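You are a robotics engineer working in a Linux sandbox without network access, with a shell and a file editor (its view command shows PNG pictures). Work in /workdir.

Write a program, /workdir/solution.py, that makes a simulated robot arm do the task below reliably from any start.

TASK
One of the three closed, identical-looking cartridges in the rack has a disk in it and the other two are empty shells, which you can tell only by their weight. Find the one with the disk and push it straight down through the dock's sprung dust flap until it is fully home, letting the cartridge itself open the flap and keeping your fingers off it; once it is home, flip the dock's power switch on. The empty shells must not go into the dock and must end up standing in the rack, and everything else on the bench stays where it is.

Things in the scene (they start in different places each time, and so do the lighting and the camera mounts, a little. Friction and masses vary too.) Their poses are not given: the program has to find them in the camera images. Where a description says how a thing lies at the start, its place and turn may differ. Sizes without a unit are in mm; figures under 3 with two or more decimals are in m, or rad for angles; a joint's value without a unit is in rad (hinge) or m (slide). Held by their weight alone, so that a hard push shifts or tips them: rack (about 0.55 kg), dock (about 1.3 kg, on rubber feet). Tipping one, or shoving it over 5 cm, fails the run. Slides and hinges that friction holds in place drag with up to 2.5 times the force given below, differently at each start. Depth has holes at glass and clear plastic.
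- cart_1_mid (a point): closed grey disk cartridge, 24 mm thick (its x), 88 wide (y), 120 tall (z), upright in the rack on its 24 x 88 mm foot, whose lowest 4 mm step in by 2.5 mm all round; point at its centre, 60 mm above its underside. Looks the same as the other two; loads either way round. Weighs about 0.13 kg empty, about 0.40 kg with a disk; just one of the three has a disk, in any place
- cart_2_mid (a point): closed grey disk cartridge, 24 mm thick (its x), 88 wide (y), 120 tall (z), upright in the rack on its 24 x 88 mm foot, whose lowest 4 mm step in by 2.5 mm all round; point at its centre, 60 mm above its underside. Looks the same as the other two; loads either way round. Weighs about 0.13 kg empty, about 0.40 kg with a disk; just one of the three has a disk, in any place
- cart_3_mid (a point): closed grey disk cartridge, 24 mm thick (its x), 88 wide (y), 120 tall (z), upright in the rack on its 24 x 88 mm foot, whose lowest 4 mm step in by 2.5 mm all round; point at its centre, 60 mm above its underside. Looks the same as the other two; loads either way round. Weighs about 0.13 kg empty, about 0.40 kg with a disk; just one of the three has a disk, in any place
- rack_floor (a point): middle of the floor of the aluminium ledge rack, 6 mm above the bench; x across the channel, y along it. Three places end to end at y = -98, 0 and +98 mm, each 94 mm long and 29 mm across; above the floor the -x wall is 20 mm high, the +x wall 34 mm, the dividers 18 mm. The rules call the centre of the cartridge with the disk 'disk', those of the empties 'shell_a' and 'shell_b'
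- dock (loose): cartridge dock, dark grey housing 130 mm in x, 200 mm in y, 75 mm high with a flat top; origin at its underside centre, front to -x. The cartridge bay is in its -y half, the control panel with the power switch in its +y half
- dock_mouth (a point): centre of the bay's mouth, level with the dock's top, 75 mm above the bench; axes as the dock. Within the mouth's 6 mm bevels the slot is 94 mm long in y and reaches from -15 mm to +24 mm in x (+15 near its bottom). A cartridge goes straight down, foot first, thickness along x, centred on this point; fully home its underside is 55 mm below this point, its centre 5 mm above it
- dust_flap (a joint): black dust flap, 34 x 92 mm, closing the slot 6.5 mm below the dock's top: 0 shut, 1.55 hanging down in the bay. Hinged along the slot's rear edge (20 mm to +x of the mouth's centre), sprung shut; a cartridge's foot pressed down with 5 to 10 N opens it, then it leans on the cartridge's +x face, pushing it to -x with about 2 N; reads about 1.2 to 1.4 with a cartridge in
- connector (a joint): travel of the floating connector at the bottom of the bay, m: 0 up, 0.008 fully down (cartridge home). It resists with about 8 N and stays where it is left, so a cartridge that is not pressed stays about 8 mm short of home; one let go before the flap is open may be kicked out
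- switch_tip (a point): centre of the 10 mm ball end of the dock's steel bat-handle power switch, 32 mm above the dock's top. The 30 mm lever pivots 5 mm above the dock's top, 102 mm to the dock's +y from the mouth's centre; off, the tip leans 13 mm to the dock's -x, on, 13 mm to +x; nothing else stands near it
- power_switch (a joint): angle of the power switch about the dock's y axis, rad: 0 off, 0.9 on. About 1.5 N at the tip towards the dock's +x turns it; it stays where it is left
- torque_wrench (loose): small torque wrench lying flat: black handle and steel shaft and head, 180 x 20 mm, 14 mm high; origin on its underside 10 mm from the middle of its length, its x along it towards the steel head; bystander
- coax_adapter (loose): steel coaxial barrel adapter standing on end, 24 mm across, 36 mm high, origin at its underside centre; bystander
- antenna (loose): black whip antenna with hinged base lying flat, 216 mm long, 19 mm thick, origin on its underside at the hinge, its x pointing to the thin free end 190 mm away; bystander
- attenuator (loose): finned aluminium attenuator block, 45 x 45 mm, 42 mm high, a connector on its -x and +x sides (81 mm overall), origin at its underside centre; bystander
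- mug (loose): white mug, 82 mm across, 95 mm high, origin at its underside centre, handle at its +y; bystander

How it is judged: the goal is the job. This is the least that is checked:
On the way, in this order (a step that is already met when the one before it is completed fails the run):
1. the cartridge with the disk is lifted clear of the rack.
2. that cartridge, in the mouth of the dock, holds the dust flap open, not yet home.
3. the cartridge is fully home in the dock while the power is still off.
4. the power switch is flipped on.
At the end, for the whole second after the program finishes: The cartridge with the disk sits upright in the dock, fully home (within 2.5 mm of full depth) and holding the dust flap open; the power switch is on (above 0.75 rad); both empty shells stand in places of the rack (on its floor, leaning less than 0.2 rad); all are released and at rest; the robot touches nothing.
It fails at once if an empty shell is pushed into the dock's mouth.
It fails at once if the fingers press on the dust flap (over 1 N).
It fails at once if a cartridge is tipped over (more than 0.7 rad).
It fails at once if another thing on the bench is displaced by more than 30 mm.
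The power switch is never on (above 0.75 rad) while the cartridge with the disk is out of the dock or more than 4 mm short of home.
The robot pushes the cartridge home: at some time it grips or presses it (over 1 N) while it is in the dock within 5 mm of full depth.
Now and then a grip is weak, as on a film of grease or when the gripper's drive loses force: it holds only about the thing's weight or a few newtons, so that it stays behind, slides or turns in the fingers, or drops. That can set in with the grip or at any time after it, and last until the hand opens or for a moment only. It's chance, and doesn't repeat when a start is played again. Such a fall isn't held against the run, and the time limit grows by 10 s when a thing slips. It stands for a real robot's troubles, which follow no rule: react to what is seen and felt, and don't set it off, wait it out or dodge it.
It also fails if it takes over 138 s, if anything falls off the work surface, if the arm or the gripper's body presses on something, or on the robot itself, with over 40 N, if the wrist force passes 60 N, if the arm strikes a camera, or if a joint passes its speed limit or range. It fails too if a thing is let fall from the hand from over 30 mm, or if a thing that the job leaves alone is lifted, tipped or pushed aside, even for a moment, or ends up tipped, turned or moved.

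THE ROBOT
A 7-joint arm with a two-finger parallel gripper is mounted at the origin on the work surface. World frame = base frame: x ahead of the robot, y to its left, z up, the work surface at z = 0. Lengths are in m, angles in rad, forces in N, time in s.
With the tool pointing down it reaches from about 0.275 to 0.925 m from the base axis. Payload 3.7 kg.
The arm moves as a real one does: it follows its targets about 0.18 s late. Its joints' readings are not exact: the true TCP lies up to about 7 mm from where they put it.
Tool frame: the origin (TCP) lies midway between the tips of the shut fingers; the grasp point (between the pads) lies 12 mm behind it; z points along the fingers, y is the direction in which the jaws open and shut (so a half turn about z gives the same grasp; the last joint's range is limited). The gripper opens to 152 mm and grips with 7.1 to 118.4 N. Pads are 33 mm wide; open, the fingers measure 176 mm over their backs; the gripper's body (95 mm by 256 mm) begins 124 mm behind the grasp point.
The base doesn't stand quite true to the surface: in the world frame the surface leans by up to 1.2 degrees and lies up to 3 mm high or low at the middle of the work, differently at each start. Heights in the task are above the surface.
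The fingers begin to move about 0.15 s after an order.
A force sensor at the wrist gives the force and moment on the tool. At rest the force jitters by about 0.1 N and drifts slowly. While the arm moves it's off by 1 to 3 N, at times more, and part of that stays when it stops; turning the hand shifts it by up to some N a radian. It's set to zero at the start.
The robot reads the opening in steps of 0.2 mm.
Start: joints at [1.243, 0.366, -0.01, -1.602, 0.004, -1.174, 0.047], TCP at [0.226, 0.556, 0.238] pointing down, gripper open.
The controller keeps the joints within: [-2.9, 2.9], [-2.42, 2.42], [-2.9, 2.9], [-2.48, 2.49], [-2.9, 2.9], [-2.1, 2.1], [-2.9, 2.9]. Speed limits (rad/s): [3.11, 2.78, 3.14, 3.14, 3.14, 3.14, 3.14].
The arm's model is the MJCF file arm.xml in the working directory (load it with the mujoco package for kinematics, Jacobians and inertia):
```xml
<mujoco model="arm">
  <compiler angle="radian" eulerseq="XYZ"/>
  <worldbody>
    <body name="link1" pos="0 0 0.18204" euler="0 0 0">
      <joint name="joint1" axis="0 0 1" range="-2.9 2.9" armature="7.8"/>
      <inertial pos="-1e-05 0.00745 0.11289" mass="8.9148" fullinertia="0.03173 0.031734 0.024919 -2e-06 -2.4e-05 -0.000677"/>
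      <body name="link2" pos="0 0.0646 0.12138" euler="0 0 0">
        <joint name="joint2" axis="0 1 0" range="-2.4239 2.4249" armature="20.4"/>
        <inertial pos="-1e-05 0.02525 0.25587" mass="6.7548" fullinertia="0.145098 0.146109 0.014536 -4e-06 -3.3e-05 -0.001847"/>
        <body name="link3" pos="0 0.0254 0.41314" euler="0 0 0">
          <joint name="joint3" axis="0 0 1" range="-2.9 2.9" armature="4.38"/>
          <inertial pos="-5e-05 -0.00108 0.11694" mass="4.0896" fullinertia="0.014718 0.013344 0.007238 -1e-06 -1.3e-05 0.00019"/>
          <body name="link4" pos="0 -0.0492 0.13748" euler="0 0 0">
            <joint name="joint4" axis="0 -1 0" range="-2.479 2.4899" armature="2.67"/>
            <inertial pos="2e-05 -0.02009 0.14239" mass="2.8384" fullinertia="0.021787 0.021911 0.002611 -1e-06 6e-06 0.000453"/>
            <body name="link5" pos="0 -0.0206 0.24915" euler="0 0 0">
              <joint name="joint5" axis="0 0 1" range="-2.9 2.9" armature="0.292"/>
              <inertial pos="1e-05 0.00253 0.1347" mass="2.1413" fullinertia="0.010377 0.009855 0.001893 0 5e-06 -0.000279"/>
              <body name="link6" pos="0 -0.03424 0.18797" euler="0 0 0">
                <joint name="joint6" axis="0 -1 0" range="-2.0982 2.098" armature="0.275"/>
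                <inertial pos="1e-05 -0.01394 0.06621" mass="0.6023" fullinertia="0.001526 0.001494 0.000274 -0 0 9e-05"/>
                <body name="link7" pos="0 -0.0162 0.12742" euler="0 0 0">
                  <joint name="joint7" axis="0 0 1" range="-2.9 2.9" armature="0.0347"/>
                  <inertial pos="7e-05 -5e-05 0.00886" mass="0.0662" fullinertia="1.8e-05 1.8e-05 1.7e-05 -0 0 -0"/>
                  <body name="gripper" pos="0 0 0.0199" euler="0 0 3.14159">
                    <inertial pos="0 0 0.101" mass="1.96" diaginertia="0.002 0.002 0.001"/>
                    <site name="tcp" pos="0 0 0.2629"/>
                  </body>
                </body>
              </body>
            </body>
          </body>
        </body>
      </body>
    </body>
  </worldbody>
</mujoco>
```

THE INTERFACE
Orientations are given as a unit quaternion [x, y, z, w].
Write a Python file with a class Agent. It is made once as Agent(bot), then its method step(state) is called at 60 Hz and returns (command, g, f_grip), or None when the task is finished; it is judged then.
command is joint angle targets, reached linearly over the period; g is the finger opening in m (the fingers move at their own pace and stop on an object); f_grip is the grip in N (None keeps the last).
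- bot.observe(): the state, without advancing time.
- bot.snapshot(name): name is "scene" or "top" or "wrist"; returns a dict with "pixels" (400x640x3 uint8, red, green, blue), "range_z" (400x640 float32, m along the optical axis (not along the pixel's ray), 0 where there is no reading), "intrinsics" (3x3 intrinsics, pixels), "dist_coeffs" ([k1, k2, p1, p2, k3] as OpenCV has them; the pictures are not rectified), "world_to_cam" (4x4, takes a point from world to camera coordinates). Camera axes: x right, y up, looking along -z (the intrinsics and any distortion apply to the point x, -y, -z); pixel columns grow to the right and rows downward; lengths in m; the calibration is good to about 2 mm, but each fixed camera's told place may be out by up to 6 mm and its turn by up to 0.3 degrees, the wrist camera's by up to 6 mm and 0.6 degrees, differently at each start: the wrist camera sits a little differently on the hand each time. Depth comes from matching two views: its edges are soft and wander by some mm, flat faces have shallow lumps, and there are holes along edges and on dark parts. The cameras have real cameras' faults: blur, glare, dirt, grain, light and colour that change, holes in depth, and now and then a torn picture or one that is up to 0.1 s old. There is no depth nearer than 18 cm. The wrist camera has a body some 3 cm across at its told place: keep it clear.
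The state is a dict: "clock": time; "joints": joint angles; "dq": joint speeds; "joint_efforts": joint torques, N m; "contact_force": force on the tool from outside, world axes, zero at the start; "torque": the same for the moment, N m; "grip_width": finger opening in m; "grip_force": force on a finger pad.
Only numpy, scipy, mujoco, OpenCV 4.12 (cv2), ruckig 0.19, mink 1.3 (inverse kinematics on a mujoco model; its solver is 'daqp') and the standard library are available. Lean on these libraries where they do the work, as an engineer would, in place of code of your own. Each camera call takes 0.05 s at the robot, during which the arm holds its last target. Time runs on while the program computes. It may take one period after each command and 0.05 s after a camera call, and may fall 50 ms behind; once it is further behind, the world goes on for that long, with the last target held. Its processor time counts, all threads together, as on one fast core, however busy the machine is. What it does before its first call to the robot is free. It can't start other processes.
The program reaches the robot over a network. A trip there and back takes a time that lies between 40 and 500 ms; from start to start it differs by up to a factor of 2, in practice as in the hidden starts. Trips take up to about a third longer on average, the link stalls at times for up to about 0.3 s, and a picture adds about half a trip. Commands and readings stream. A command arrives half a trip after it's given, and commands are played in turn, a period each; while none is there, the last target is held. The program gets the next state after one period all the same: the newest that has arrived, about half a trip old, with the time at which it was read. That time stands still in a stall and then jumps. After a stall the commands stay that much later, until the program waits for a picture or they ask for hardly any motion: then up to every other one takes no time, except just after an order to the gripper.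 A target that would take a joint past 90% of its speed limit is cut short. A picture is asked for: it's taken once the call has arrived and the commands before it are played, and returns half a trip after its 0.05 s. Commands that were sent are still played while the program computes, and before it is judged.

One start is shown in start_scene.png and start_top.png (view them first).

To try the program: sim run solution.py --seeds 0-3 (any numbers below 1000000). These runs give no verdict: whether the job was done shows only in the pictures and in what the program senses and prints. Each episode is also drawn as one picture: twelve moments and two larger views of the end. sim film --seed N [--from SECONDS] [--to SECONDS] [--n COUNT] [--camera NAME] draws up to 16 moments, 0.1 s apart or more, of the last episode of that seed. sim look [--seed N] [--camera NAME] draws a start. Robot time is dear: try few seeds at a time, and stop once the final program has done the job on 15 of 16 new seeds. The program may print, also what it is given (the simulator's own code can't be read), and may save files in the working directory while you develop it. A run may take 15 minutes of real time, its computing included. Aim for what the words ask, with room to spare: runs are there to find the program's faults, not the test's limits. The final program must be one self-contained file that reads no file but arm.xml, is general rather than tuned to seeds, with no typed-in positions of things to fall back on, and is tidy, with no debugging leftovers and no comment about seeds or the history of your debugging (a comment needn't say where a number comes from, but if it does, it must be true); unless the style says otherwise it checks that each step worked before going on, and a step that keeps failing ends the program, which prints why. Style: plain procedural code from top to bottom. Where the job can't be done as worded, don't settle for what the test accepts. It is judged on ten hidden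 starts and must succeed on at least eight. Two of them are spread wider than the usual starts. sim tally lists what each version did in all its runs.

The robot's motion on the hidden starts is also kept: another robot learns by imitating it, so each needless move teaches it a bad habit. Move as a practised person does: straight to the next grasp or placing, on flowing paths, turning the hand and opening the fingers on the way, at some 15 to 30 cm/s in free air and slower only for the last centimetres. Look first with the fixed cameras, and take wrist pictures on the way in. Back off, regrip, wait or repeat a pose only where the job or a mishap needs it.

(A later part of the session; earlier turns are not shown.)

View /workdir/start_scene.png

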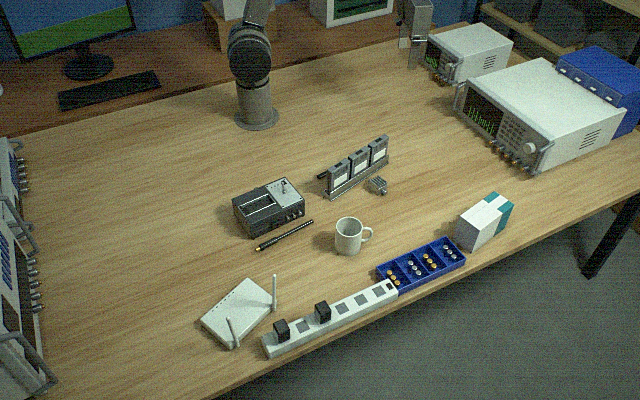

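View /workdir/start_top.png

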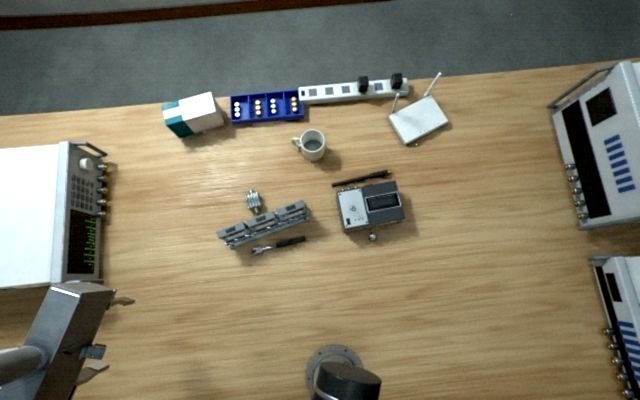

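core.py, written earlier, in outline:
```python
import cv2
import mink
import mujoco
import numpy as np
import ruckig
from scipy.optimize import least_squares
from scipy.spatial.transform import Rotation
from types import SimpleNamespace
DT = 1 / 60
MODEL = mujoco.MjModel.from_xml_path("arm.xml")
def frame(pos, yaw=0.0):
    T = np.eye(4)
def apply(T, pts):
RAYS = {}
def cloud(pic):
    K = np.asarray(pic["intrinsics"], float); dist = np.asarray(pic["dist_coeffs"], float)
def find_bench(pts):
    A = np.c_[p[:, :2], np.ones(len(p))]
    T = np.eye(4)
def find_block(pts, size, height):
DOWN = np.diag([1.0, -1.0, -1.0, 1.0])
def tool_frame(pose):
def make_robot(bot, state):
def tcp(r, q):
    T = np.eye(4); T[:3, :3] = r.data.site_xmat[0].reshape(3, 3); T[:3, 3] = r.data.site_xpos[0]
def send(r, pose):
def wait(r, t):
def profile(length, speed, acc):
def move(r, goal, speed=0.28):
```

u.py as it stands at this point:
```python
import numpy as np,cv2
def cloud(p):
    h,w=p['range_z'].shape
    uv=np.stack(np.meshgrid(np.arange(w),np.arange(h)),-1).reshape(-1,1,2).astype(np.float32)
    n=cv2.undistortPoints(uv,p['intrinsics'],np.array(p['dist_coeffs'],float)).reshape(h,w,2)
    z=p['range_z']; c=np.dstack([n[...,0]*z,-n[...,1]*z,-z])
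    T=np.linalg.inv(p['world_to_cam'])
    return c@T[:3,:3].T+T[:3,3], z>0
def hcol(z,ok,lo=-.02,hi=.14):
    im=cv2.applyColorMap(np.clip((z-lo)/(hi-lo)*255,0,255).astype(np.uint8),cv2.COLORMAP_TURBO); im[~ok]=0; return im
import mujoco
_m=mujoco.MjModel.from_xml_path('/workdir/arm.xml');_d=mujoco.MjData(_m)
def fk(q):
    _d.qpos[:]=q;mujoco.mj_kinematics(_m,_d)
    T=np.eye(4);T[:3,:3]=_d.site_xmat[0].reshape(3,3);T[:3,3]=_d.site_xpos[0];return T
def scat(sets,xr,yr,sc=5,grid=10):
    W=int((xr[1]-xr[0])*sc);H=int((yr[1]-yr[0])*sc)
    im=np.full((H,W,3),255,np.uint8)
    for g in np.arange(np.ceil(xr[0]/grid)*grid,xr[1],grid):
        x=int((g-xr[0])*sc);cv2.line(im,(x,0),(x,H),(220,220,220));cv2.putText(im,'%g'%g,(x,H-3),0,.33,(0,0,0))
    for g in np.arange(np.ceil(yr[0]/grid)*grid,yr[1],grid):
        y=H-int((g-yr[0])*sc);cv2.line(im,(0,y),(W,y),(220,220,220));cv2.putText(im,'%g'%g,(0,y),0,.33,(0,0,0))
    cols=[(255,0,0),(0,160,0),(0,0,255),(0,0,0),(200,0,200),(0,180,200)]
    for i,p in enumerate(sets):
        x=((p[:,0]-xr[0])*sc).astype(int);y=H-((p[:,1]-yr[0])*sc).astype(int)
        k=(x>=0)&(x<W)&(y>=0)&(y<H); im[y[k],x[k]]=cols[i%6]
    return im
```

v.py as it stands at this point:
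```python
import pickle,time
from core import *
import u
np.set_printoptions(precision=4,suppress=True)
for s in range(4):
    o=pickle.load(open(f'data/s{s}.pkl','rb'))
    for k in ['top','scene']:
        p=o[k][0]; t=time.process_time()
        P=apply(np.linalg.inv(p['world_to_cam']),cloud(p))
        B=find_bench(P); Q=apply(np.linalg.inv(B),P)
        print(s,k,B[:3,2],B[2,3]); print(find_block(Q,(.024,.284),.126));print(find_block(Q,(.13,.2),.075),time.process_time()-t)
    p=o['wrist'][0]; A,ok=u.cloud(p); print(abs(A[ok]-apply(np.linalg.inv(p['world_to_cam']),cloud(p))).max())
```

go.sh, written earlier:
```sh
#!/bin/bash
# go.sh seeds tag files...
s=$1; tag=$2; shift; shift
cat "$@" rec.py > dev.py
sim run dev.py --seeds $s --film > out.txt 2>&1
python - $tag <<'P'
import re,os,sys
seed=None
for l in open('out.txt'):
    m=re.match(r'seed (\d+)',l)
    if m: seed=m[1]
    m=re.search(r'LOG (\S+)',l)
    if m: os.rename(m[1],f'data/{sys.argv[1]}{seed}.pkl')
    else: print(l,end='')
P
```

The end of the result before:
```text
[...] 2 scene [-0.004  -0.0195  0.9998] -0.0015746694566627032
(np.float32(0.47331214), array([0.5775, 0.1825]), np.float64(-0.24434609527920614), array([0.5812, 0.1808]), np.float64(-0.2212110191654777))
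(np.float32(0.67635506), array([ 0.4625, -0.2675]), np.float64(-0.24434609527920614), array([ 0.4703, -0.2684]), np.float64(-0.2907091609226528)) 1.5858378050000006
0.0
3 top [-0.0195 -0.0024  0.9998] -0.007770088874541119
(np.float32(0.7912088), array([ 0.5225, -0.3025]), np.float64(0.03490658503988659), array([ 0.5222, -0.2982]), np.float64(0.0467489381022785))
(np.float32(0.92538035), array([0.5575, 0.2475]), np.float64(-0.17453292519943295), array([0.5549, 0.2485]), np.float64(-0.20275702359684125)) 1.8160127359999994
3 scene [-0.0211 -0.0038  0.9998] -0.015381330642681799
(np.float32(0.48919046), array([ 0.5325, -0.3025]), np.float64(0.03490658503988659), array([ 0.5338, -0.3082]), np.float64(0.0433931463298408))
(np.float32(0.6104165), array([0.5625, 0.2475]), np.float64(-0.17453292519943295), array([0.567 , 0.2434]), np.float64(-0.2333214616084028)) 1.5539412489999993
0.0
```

```bash
cd /workdir; cat > exp1.py <<'E'

def job(bot,state):
    r=make_robot(bot,state)
    p=bot.snapshot('top'); bot.snapshot('wrist')
    P=apply(np.linalg.inv(p['world_to_cam']),cloud(p))
    r.bench=find_bench(P); Q=apply(np.linalg.inv(r.bench),P)
    _,_,_,rxy,ry=find_block(Q,(.024,.284),.126); _,_,dy,dxy,_=find_block(Q,(.13,.2),.075)
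    R=frame([*rxy,.126],ry); D=frame([*dxy,.075],dy)
    LOG['notes'].append((r.bench,R,D))
    T=tcp(r,r.q); r.pose=np.r_[T[:3,3],np.arctan2(T[1,0],T[0,0])]
    r.width=0.06
    for F,y,loc in [(R,ry,[0,0,.15]),(R,ry,[0,0,.05]),(R,ry,[0,-.098,.05]),(D,dy,[0,-.05,.14]),(D,dy,[0,-.11,.13]),(D,dy,[0,-.05,.07])]:
        yield from move(r,np.r_[apply(F,np.array(loc)),y+np.pi/2])
        yield from wait(r,0.5)
        bot.snapshot('wrist')
        yield from wait(r,0.3)

class Agent:
    def __init__(s,bot): s.bot=bot; s.g=None
    def step(s,st):
        try:
            if s.g is None:
                s.g=job(s.bot,st); return next(s.g)
            return s.g.send(st)
        except StopIteration: return None
E
./go.sh 0-2 e core.py exp1.py; ls pics
cat > v.py <<'E'
import pickle,sys
from core import *
import u
L=pickle.load(open(f'data/e{sys.argv[1]}.pkl','rb'))
B,R,D=L['notes'][0]
ims=[]
for n,i,p,st in L['pics'][2:]:
    P,ok=u.cloud(p); Q=apply(np.linalg.inv(B),P)
    ims.append(np.vstack([p['pixels'][...,::-1],u.hcol(Q[...,2],ok)]))
cv2.imwrite('pics/a.png',np.vstack([np.hstack(ims[:3]),np.hstack(ims[3:])]))
E
python v.py 0
```

View /workdir/pics/a.png

```text
seed 0: ran (20.87 s, 0.51 s of it while the program computed)
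  peaks (forces smoothed over 0.04 s; joint_speed as a share of its limit): {'wrist_N': 2.39, 'joint_speed': 0.25}
  printed:
seed 1: ran (19.99 s, 0.56 s of it while the program computed)
  peaks (forces smoothed over 0.04 s; joint_speed as a share of its limit): {'wrist_N': 2.38, 'joint_speed': 0.26}
  printed:
seed 2: ran (18.38 s, 0.62 s of it while the program computed)
  peaks (forces smoothed over 0.04 s; joint_speed as a share of its limit): {'wrist_N': 2.66, 'joint_speed': 0.19}
  printed:
seed 0 drawn, picture: /workdir/pics/film_7_0.png
seed 1 drawn, picture: /workdir/pics/film_7_1.png
seed 2 drawn, picture: /workdir/pics/film_7_2.png
3 run
a.png
film_7_0.png
film_7_1.png
film_7_2.png
```

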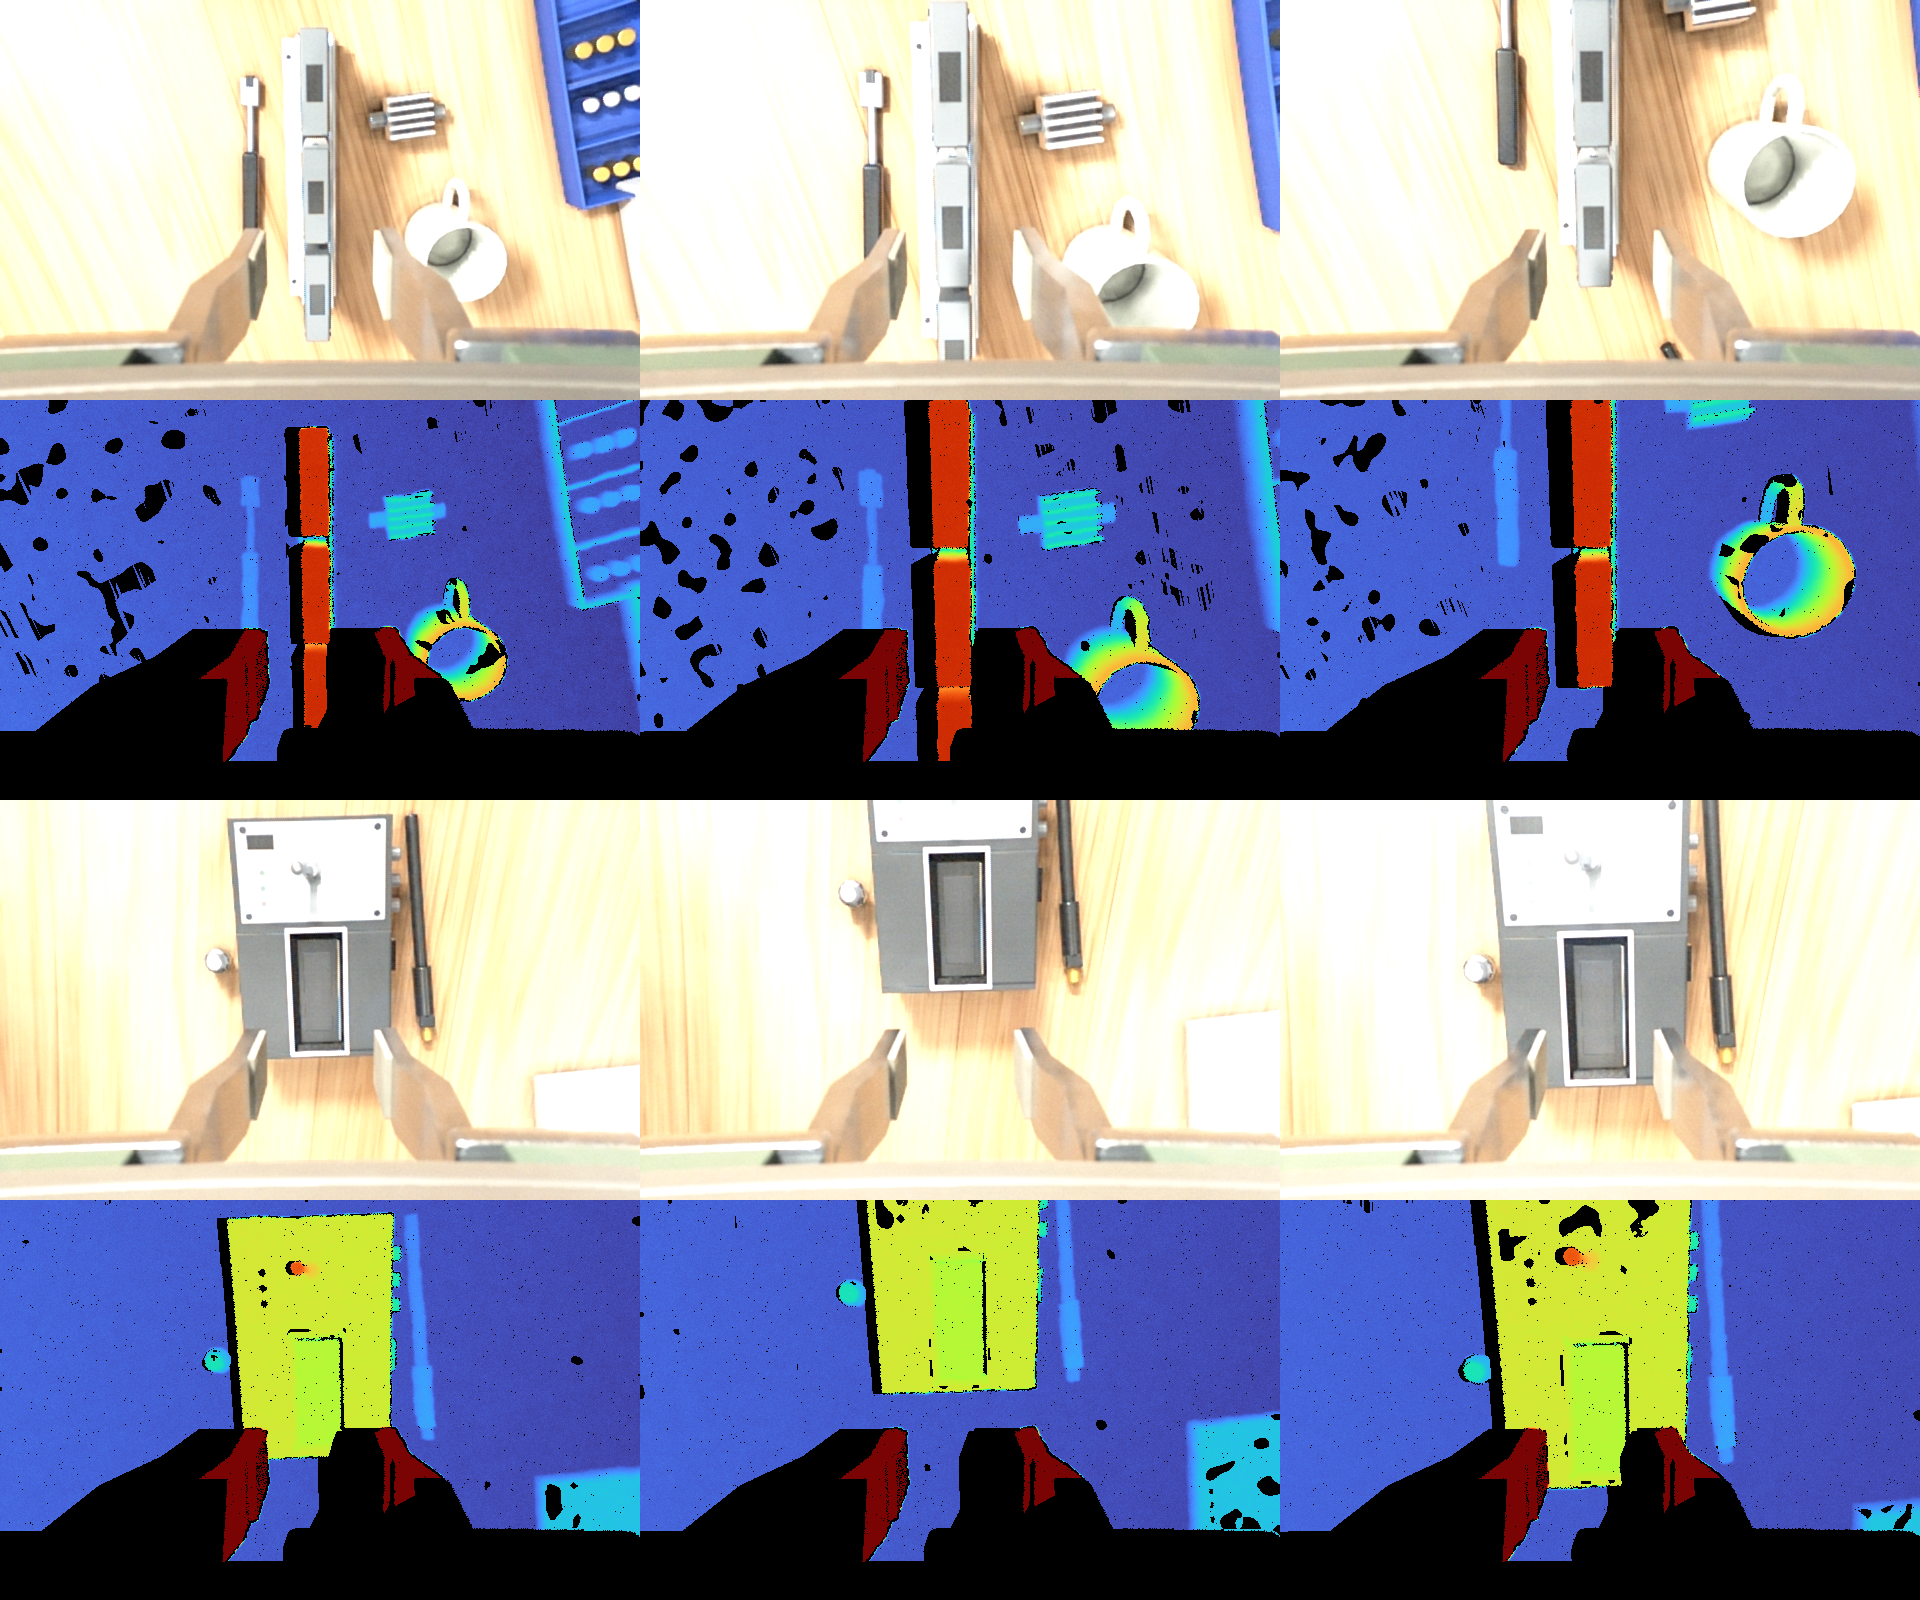

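```bash
cd /workdir; cat >> u.py <<'E'
def ortho(p,F,xr,yr,res=0.00025,img=None):
    # F: plane frame in world. rows: y down from max, cols x
    xs=np.arange(xr[0],xr[1],res);ys=np.arange(yr[1],yr[0],-res)
    g=np.stack(np.meshgrid(xs,ys),-1); P=np.dstack([g,np.zeros(g.shape[:2])]).reshape(-1,3)
    T=p['world_to_cam']@F; c=P@T[:3,:3].T+T[:3,3]; c=c*[1,-1,-1]
    n=c[:,:2]/c[:,2:]; r2=(n**2).sum(1,keepdims=True); k=p['dist_coeffs']; n=n*(1+k[0]*r2+k[1]*r2**2)
    K=p['intrinsics']; uv=(n*[K[0,0],K[1,1]]+K[:2,2]).reshape(g.shape).astype(np.float32)
    im=cv2.remap(np.ascontiguousarray(p['pixels'][...,::-1]) if img is None else img,uv,None,cv2.INTER_CUBIC if img is None else cv2.INTER_NEAREST)
    return im
E
cat > v.py <<'E'
import pickle,sys
from core import *
import u
row=[];row2=[]
for s in range(3):
    L=pickle.load(open(f'data/e{s}.pkl','rb'))
    B,R,D=L['notes'][0]
    p=L['pics'][5][2]; P,ok=u.cloud(p); Q=apply(np.linalg.inv(B@D),P)
    k=ok&(abs(Q)<[.05,.09,.012]).all(-1); h=np.median(Q[k][:,2]); print(h)
    F=B@D@frame([0,0,h])
    row.append(u.ortho(p,F,(-.08,.08),(-.115,.115)))
    row2.append(u.ortho(p,F,(-.08,.08),(-.115,.115),img=u.hcol(Q[...,2]-h,ok,-.01,.006)))
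cv2.imwrite('pics/a.png',np.vstack([np.hstack(row),np.hstack(row2)]))
row=[]
for s in range(3):
    L=pickle.load(open(f'data/e{s}.pkl','rb'))
    B,R,D=L['notes'][0]
    for j in (2,4):
        p=L['pics'][j][2]; P,ok=u.cloud(p); Q=apply(np.linalg.inv(B@R),P)
        k=ok&(abs(Q)<[.02,.15,.012]).all(-1); h=np.median(Q[k][:,2]); print(h)
        F=B@R@frame([0,0,h])
        row.append(u.ortho(p,F,(-.022,.022),(-.16,.16)))
        row.append(u.ortho(p,F,(-.022,.022),(-.16,.16),img=u.hcol(Q[...,2]-h,ok,-.01,.006)))
cv2.imwrite('pics/b.png',np.hstack(row))
E
python v.py
```

View /workdir/pics/a.png

View /workdir/pics/b.png

```text
-0.003787253455889081
-0.000759895234376487
-0.007773089665216504
-0.005273627138731897
-0.004655603814872997
-0.0005311101544628327
-0.00018739494996043715
-0.00983356732283143
-0.008910653051894729
```

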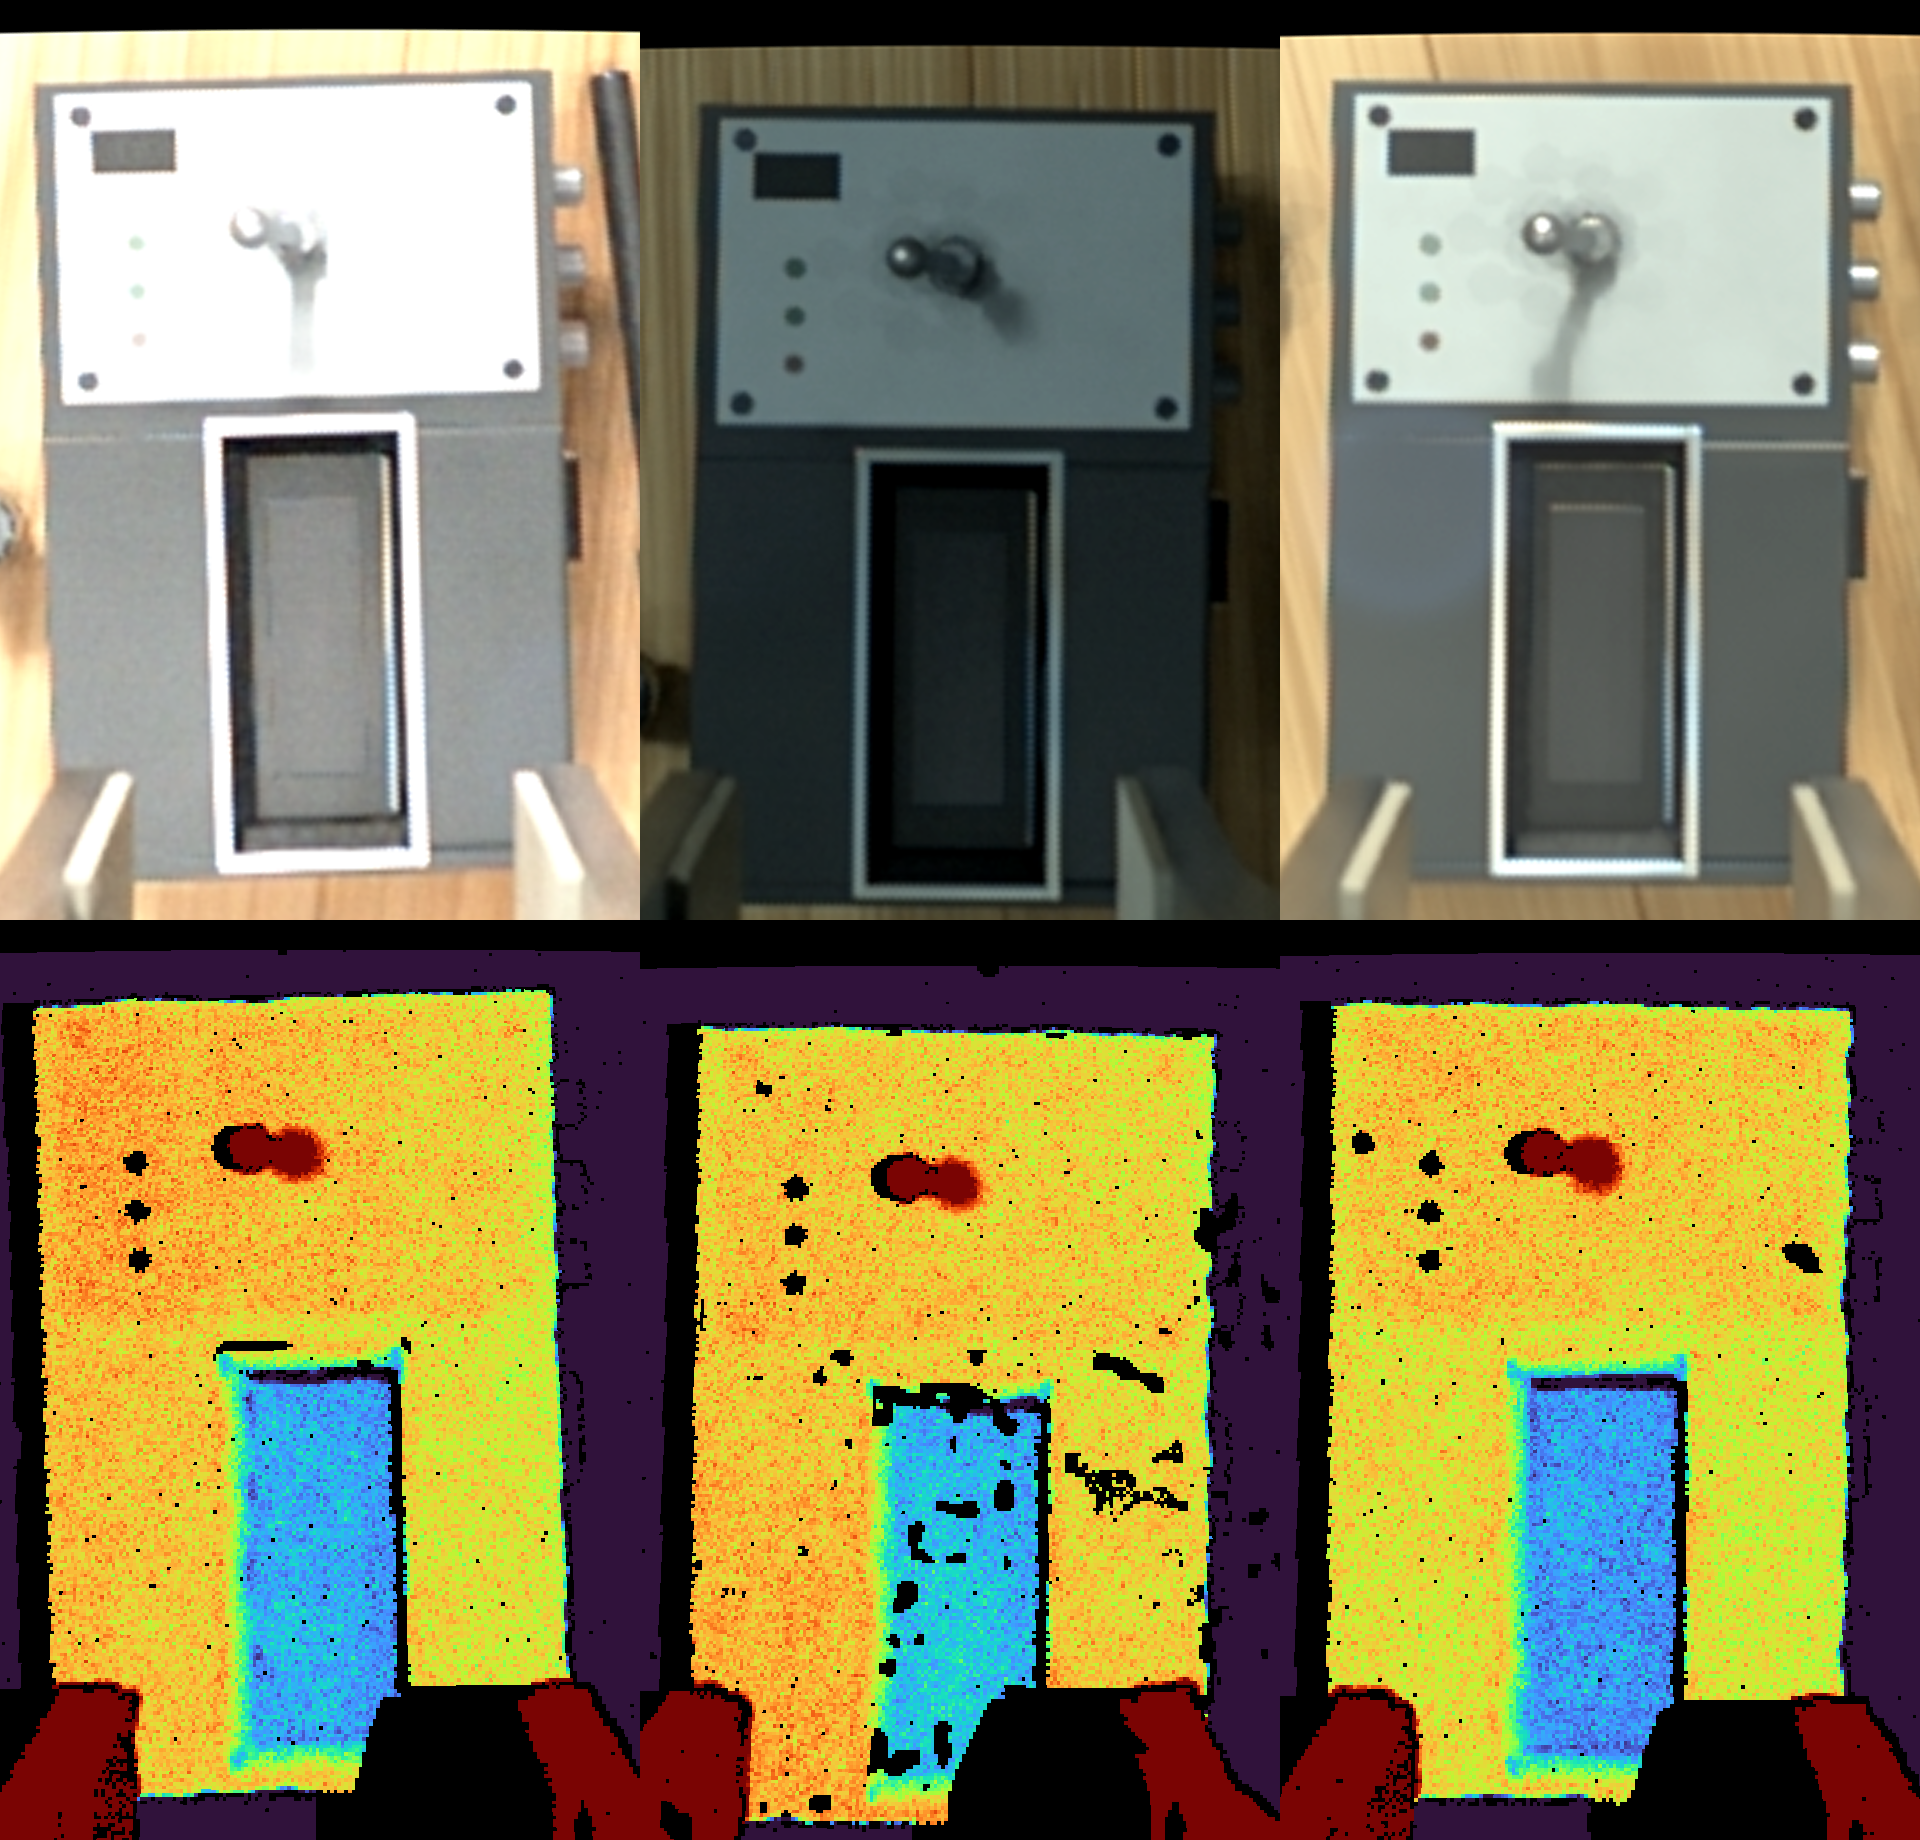

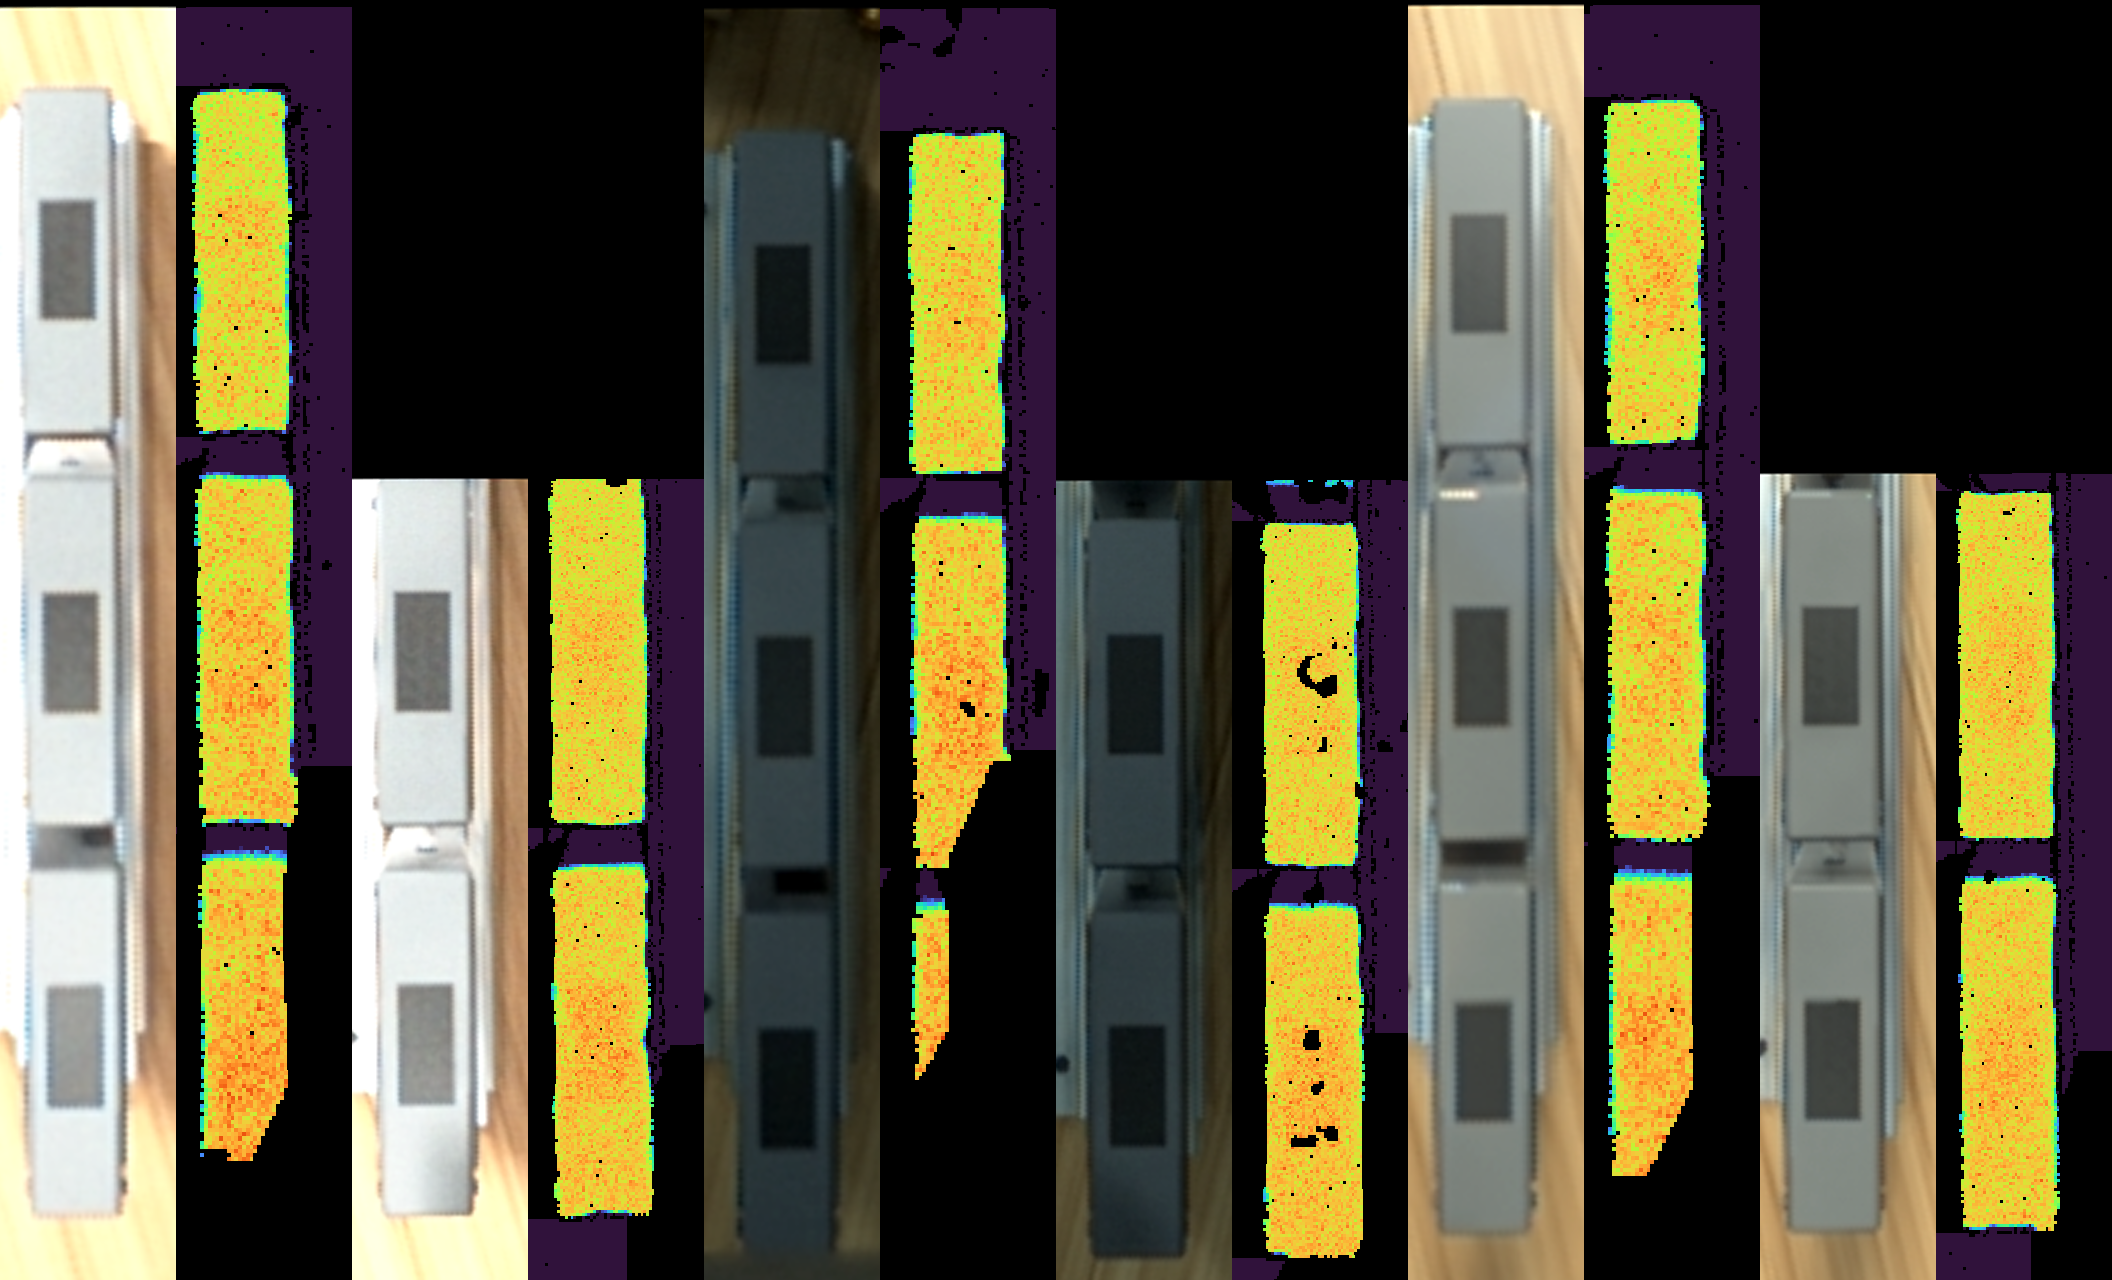

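```bash
cd /workdir; cat >> u.py <<'E'
def plot(t,ys,W=1800,H=260,title='',yr=None):
    im=np.full((H,W,3),255,np.uint8); ys=np.asarray(ys); 
    if ys.ndim==1: ys=ys[:,None]
    lo,hi=yr or (ys.min(),ys.max()+1e-9); X=lambda a:(50+(a-t[0])/(t[-1]-t[0])*(W-60)).astype(int); Y=lambda a:(H-15-(a-lo)/(hi-lo)*(H-25)).astype(int)
    st=10**np.floor(np.log10((hi-lo)/3)); st*= 2 if (hi-lo)/st>14 else 1
    for g in np.arange(np.ceil(lo/st)*st,hi,st):
        y=int(Y(np.array(g)));cv2.line(im,(50,y),(W,y),(225,225,225));cv2.putText(im,'%.4g'%round(g,6),(0,y),0,.38,(0,0,0))
    for g in np.arange(np.ceil(t[0]),t[-1],1):
        x=int(X(np.array(g)));cv2.line(im,(x,0),(x,H),(225,225,225));cv2.putText(im,'%g'%g,(x,H-2),0,.38,(0,0,0))
    for i in range(ys.shape[1]): cv2.polylines(im,[np.c_[X(t),Y(ys[:,i])].astype(np.int32)],False,[(0,0,255),(0,160,0),(255,0,0),(0,0,0)][i%4])
    cv2.putText(im,title,(60,14),0,.5,(0,0,0)); return im
E
cat > v.py <<'E'
import pickle,sys,numpy as np,cv2,u
ims=[]
for s in range(3):
    L=pickle.load(open(f'data/e{s}.pkl','rb')); S=L['steps'][:-1]
    t=np.array([a['clock'] for a,c in S]); F=np.array([a['contact_force'] for a,c in S])
    P=np.array([u.fk(a['joints'])[:3,3] for a,c in S]); C=np.array([u.fk(c[0])[:3,3] for a,c in S])
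    ims+= [u.plot(t,F,title='F'),u.plot(t,np.clip((P-C)*1000,-3,3),title='err mm')]
    for n,i,p,st in L['pics'][2:]:
        print(s,(np.linalg.inv(u.fk(S[i-1][1][0]))@np.linalg.inv(p['world_to_cam']))[:3,3].round(4))
cv2.imwrite('pics/a.png',np.vstack(ims))
E
python v.py
```

View /workdir/pics/a.png

```text
0 [ 0.083   0.0023 -0.2434]
0 [ 0.0819  0.0039 -0.2437]
0 [ 0.0825  0.0033 -0.2427]
0 [ 0.0839  0.0034 -0.2432]
0 [ 0.0829  0.0031 -0.2432]
0 [ 0.0827  0.0032 -0.2432]
1 [ 0.0835  0.0029 -0.2433]
1 [ 0.0827  0.0031 -0.2436]
1 [ 0.0828  0.0029 -0.2433]
1 [ 0.0817  0.0039 -0.2428]
1 [ 0.0828  0.0031 -0.2432]
1 [ 0.0829  0.003  -0.2434]
2 [ 0.0829  0.0024 -0.2433]
2 [ 0.0819  0.0038 -0.2436]
2 [ 0.0828  0.0031 -0.243 ]
2 [ 0.0833  0.0027 -0.2432]
2 [ 0.0833  0.0031 -0.2432]
2 [ 0.0828  0.0033 -0.2432]
```

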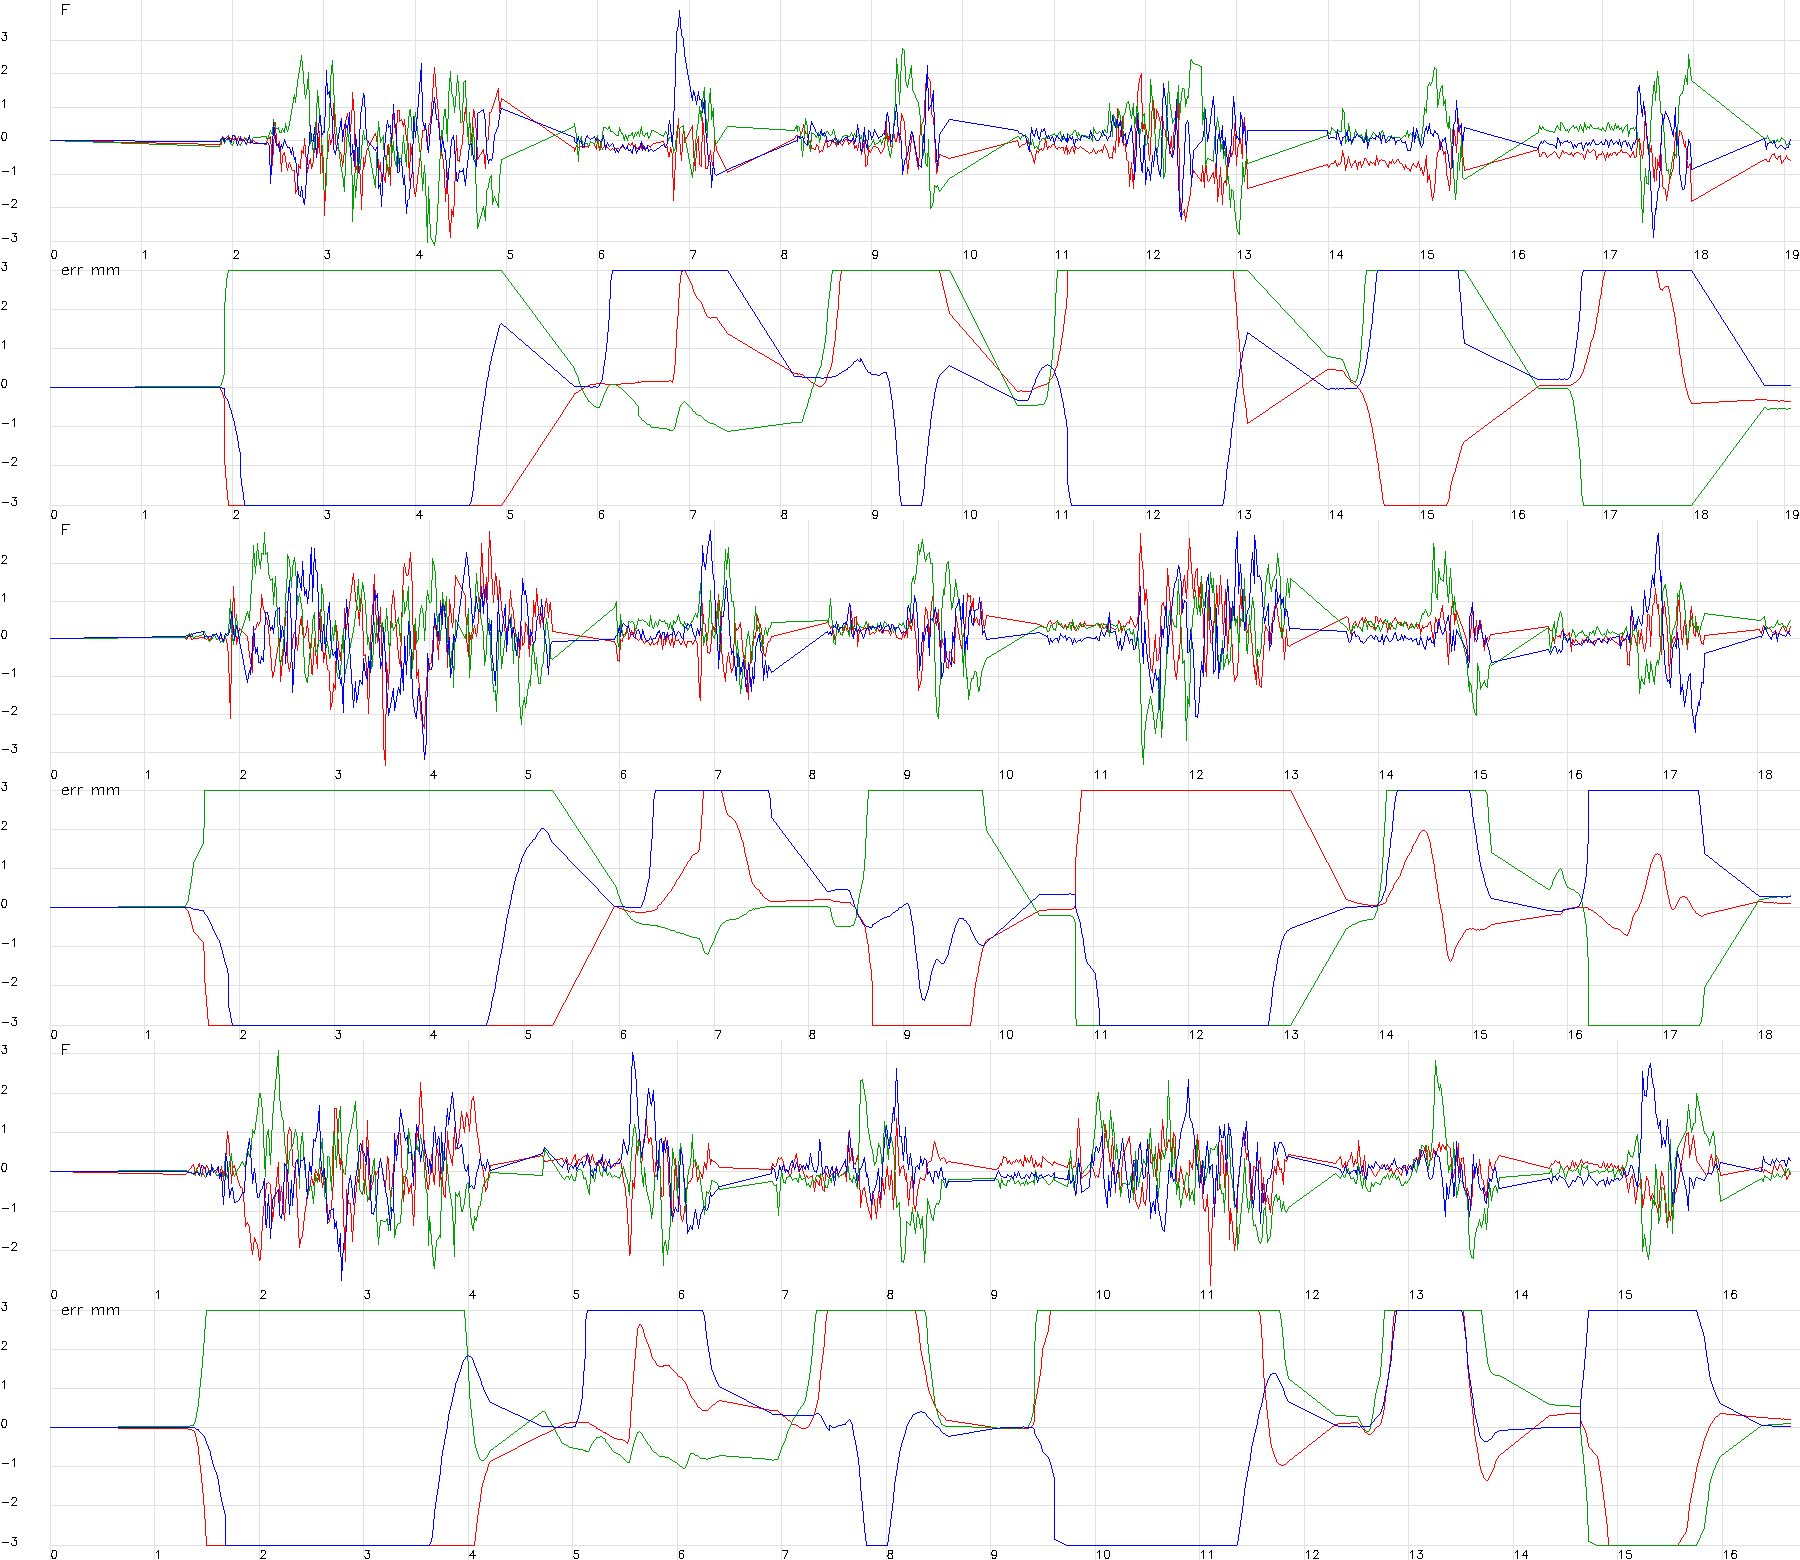

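```bash
cd /workdir; cat > v.py <<'E'
import pickle,sys
from core import *
import u
np.set_printoptions(precision=2,suppress=True,linewidth=200)
def cal(p,q,w):
    P,ok=u.cloud(p); T=u.fk(q); Q=(P[ok]-T[:3,3])@T[:3,:3]*1000; Q=Q[Q[:,2]<10]; w=w*500
    out=[]
    for s in (1,-1):
        x,y,z=Q[:,0],Q[:,1]*s-w,Q[:,2]
        k=(abs(y)<12)&(z>-35)&(z<-12)&(abs(x+1)<7); y0=np.median(y[k]); y=y-y0
        k=(y>4.5)&(y<10)&(z>-45)&(z<-20)&(x>5); x0=np.median(x[k]); n1=k.sum()
        k=(y>0.8)&(y<2.2)&(abs(x-x0+16)<10)&(abs(z+45)<10); z0=np.median(z[k]); n2=k.sum()
        k=(abs(y)<1.2)&(z>z0+4)&(z<z0+38)&(abs(x-x0+16)<11); c=np.linalg.lstsq(np.c_[x[k],z[k],np.ones(k.sum())],y[k]*s,rcond=None)[0]
        k=(abs(y)<1.2)&(z>z0+4)&(z<z0+30); lo,hi=np.percentile(x[k],[5,95]); 
        k=(y>4.5)&(y<11)&(z>z0-10)&(z<z0+30)&(abs(x-x0)<1.5); c2=np.polyfit(z[k],x[k],1)
        out.append([y0*s,x0,z0,n1,n2,*np.degrees(c[:2]),np.degrees(c2[0]),x0-(lo+hi)/2])
    o=np.array(out); print(o[0],o[1],'rz',np.degrees((o[1,1]-o[0,1])/(2*w+14)).round(2),'rx',np.degrees((o[1,2]-o[0,2])/(2*w+3)).round(2))
for s in range(4):
    o=pickle.load(open(f'data/s{s}.pkl','rb')); print(s)
    for p in o['wrist']: cal(p,o['st']['joints'],o['st']['grip_width'])
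    if s<3:
        L=pickle.load(open(f'data/e{s}.pkl','rb')); B=L['notes'][0][0]
        for n,i,p,st in L['pics'][1:4]:
            cal(p,st['joints'],st['grip_width'])
        for n,i,p,st in L['pics'][1:]:
            P=apply(np.linalg.inv(B),apply(np.linalg.inv(p['world_to_cam']),cloud(p))); P=P[abs(P[:,2])<.02]; k=np.ones(len(P),bool);A=np.c_[P[:,:2],np.ones(len(P))]
            for tol in (.005,.002,.002):
                c=np.linalg.lstsq(A[k],P[k,2],rcond=None)[0];k=abs(A@c-P[:,2])<tol
            print('   plane',np.degrees(c[:2]),np.median(P[k,2])*1000)
E
python v.py
```

```text
0
[  1.25  13.97 -46.03 181.   129.    -1.06   0.16  -0.23  16.02] [  1.6   13.4  -47.57 189.   167.    -0.1   -0.35  -0.44  15.36] rz -0.2 rx -0.57
[  1.35  14.07 -45.96 189.   147.    -1.33  -0.18  -0.05  16.16] [  1.49  13.46 -47.41 201.   139.    -1.03  -0.46   0.26  15.28] rz -0.21 rx -0.54
[  1.29  14.11 -46.09 186.   153.    -0.5   -0.95  -0.36  16.2 ] [  1.5   13.35 -47.7  200.   173.    -1.54  -1.13  -0.07  15.04] rz -0.26 rx -0.59
numpy/_core/fromnumeric.py:3860: RuntimeWarning: Mean of empty slice.
  return _methods._mean(a, axis=axis, dtype=dtype,
numpy/_core/_methods.py:144: RuntimeWarning: invalid value encountered in scalar divide
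  ret = ret.dtype.type(ret / rcount)
Traceback (most recent call last):
  File "/workdir/v.py", line 24, in <module>
    cal(p,st['joints'],st['grip_width'])
    ~~~^^^^^^^^^^^^^^^^^^^^^^^^^^^^^^^^^
  File "/workdir/v.py", line 14, in cal
    k=(abs(y)<1.2)&(z>z0+4)&(z<z0+30); lo,hi=np.percentile(x[k],[5,95]);
                                             ~~~~~~~~~~~~~^^^^^^^^^^^^^
IndexError: index -1 is out of bounds for axis 0 with size 0
```

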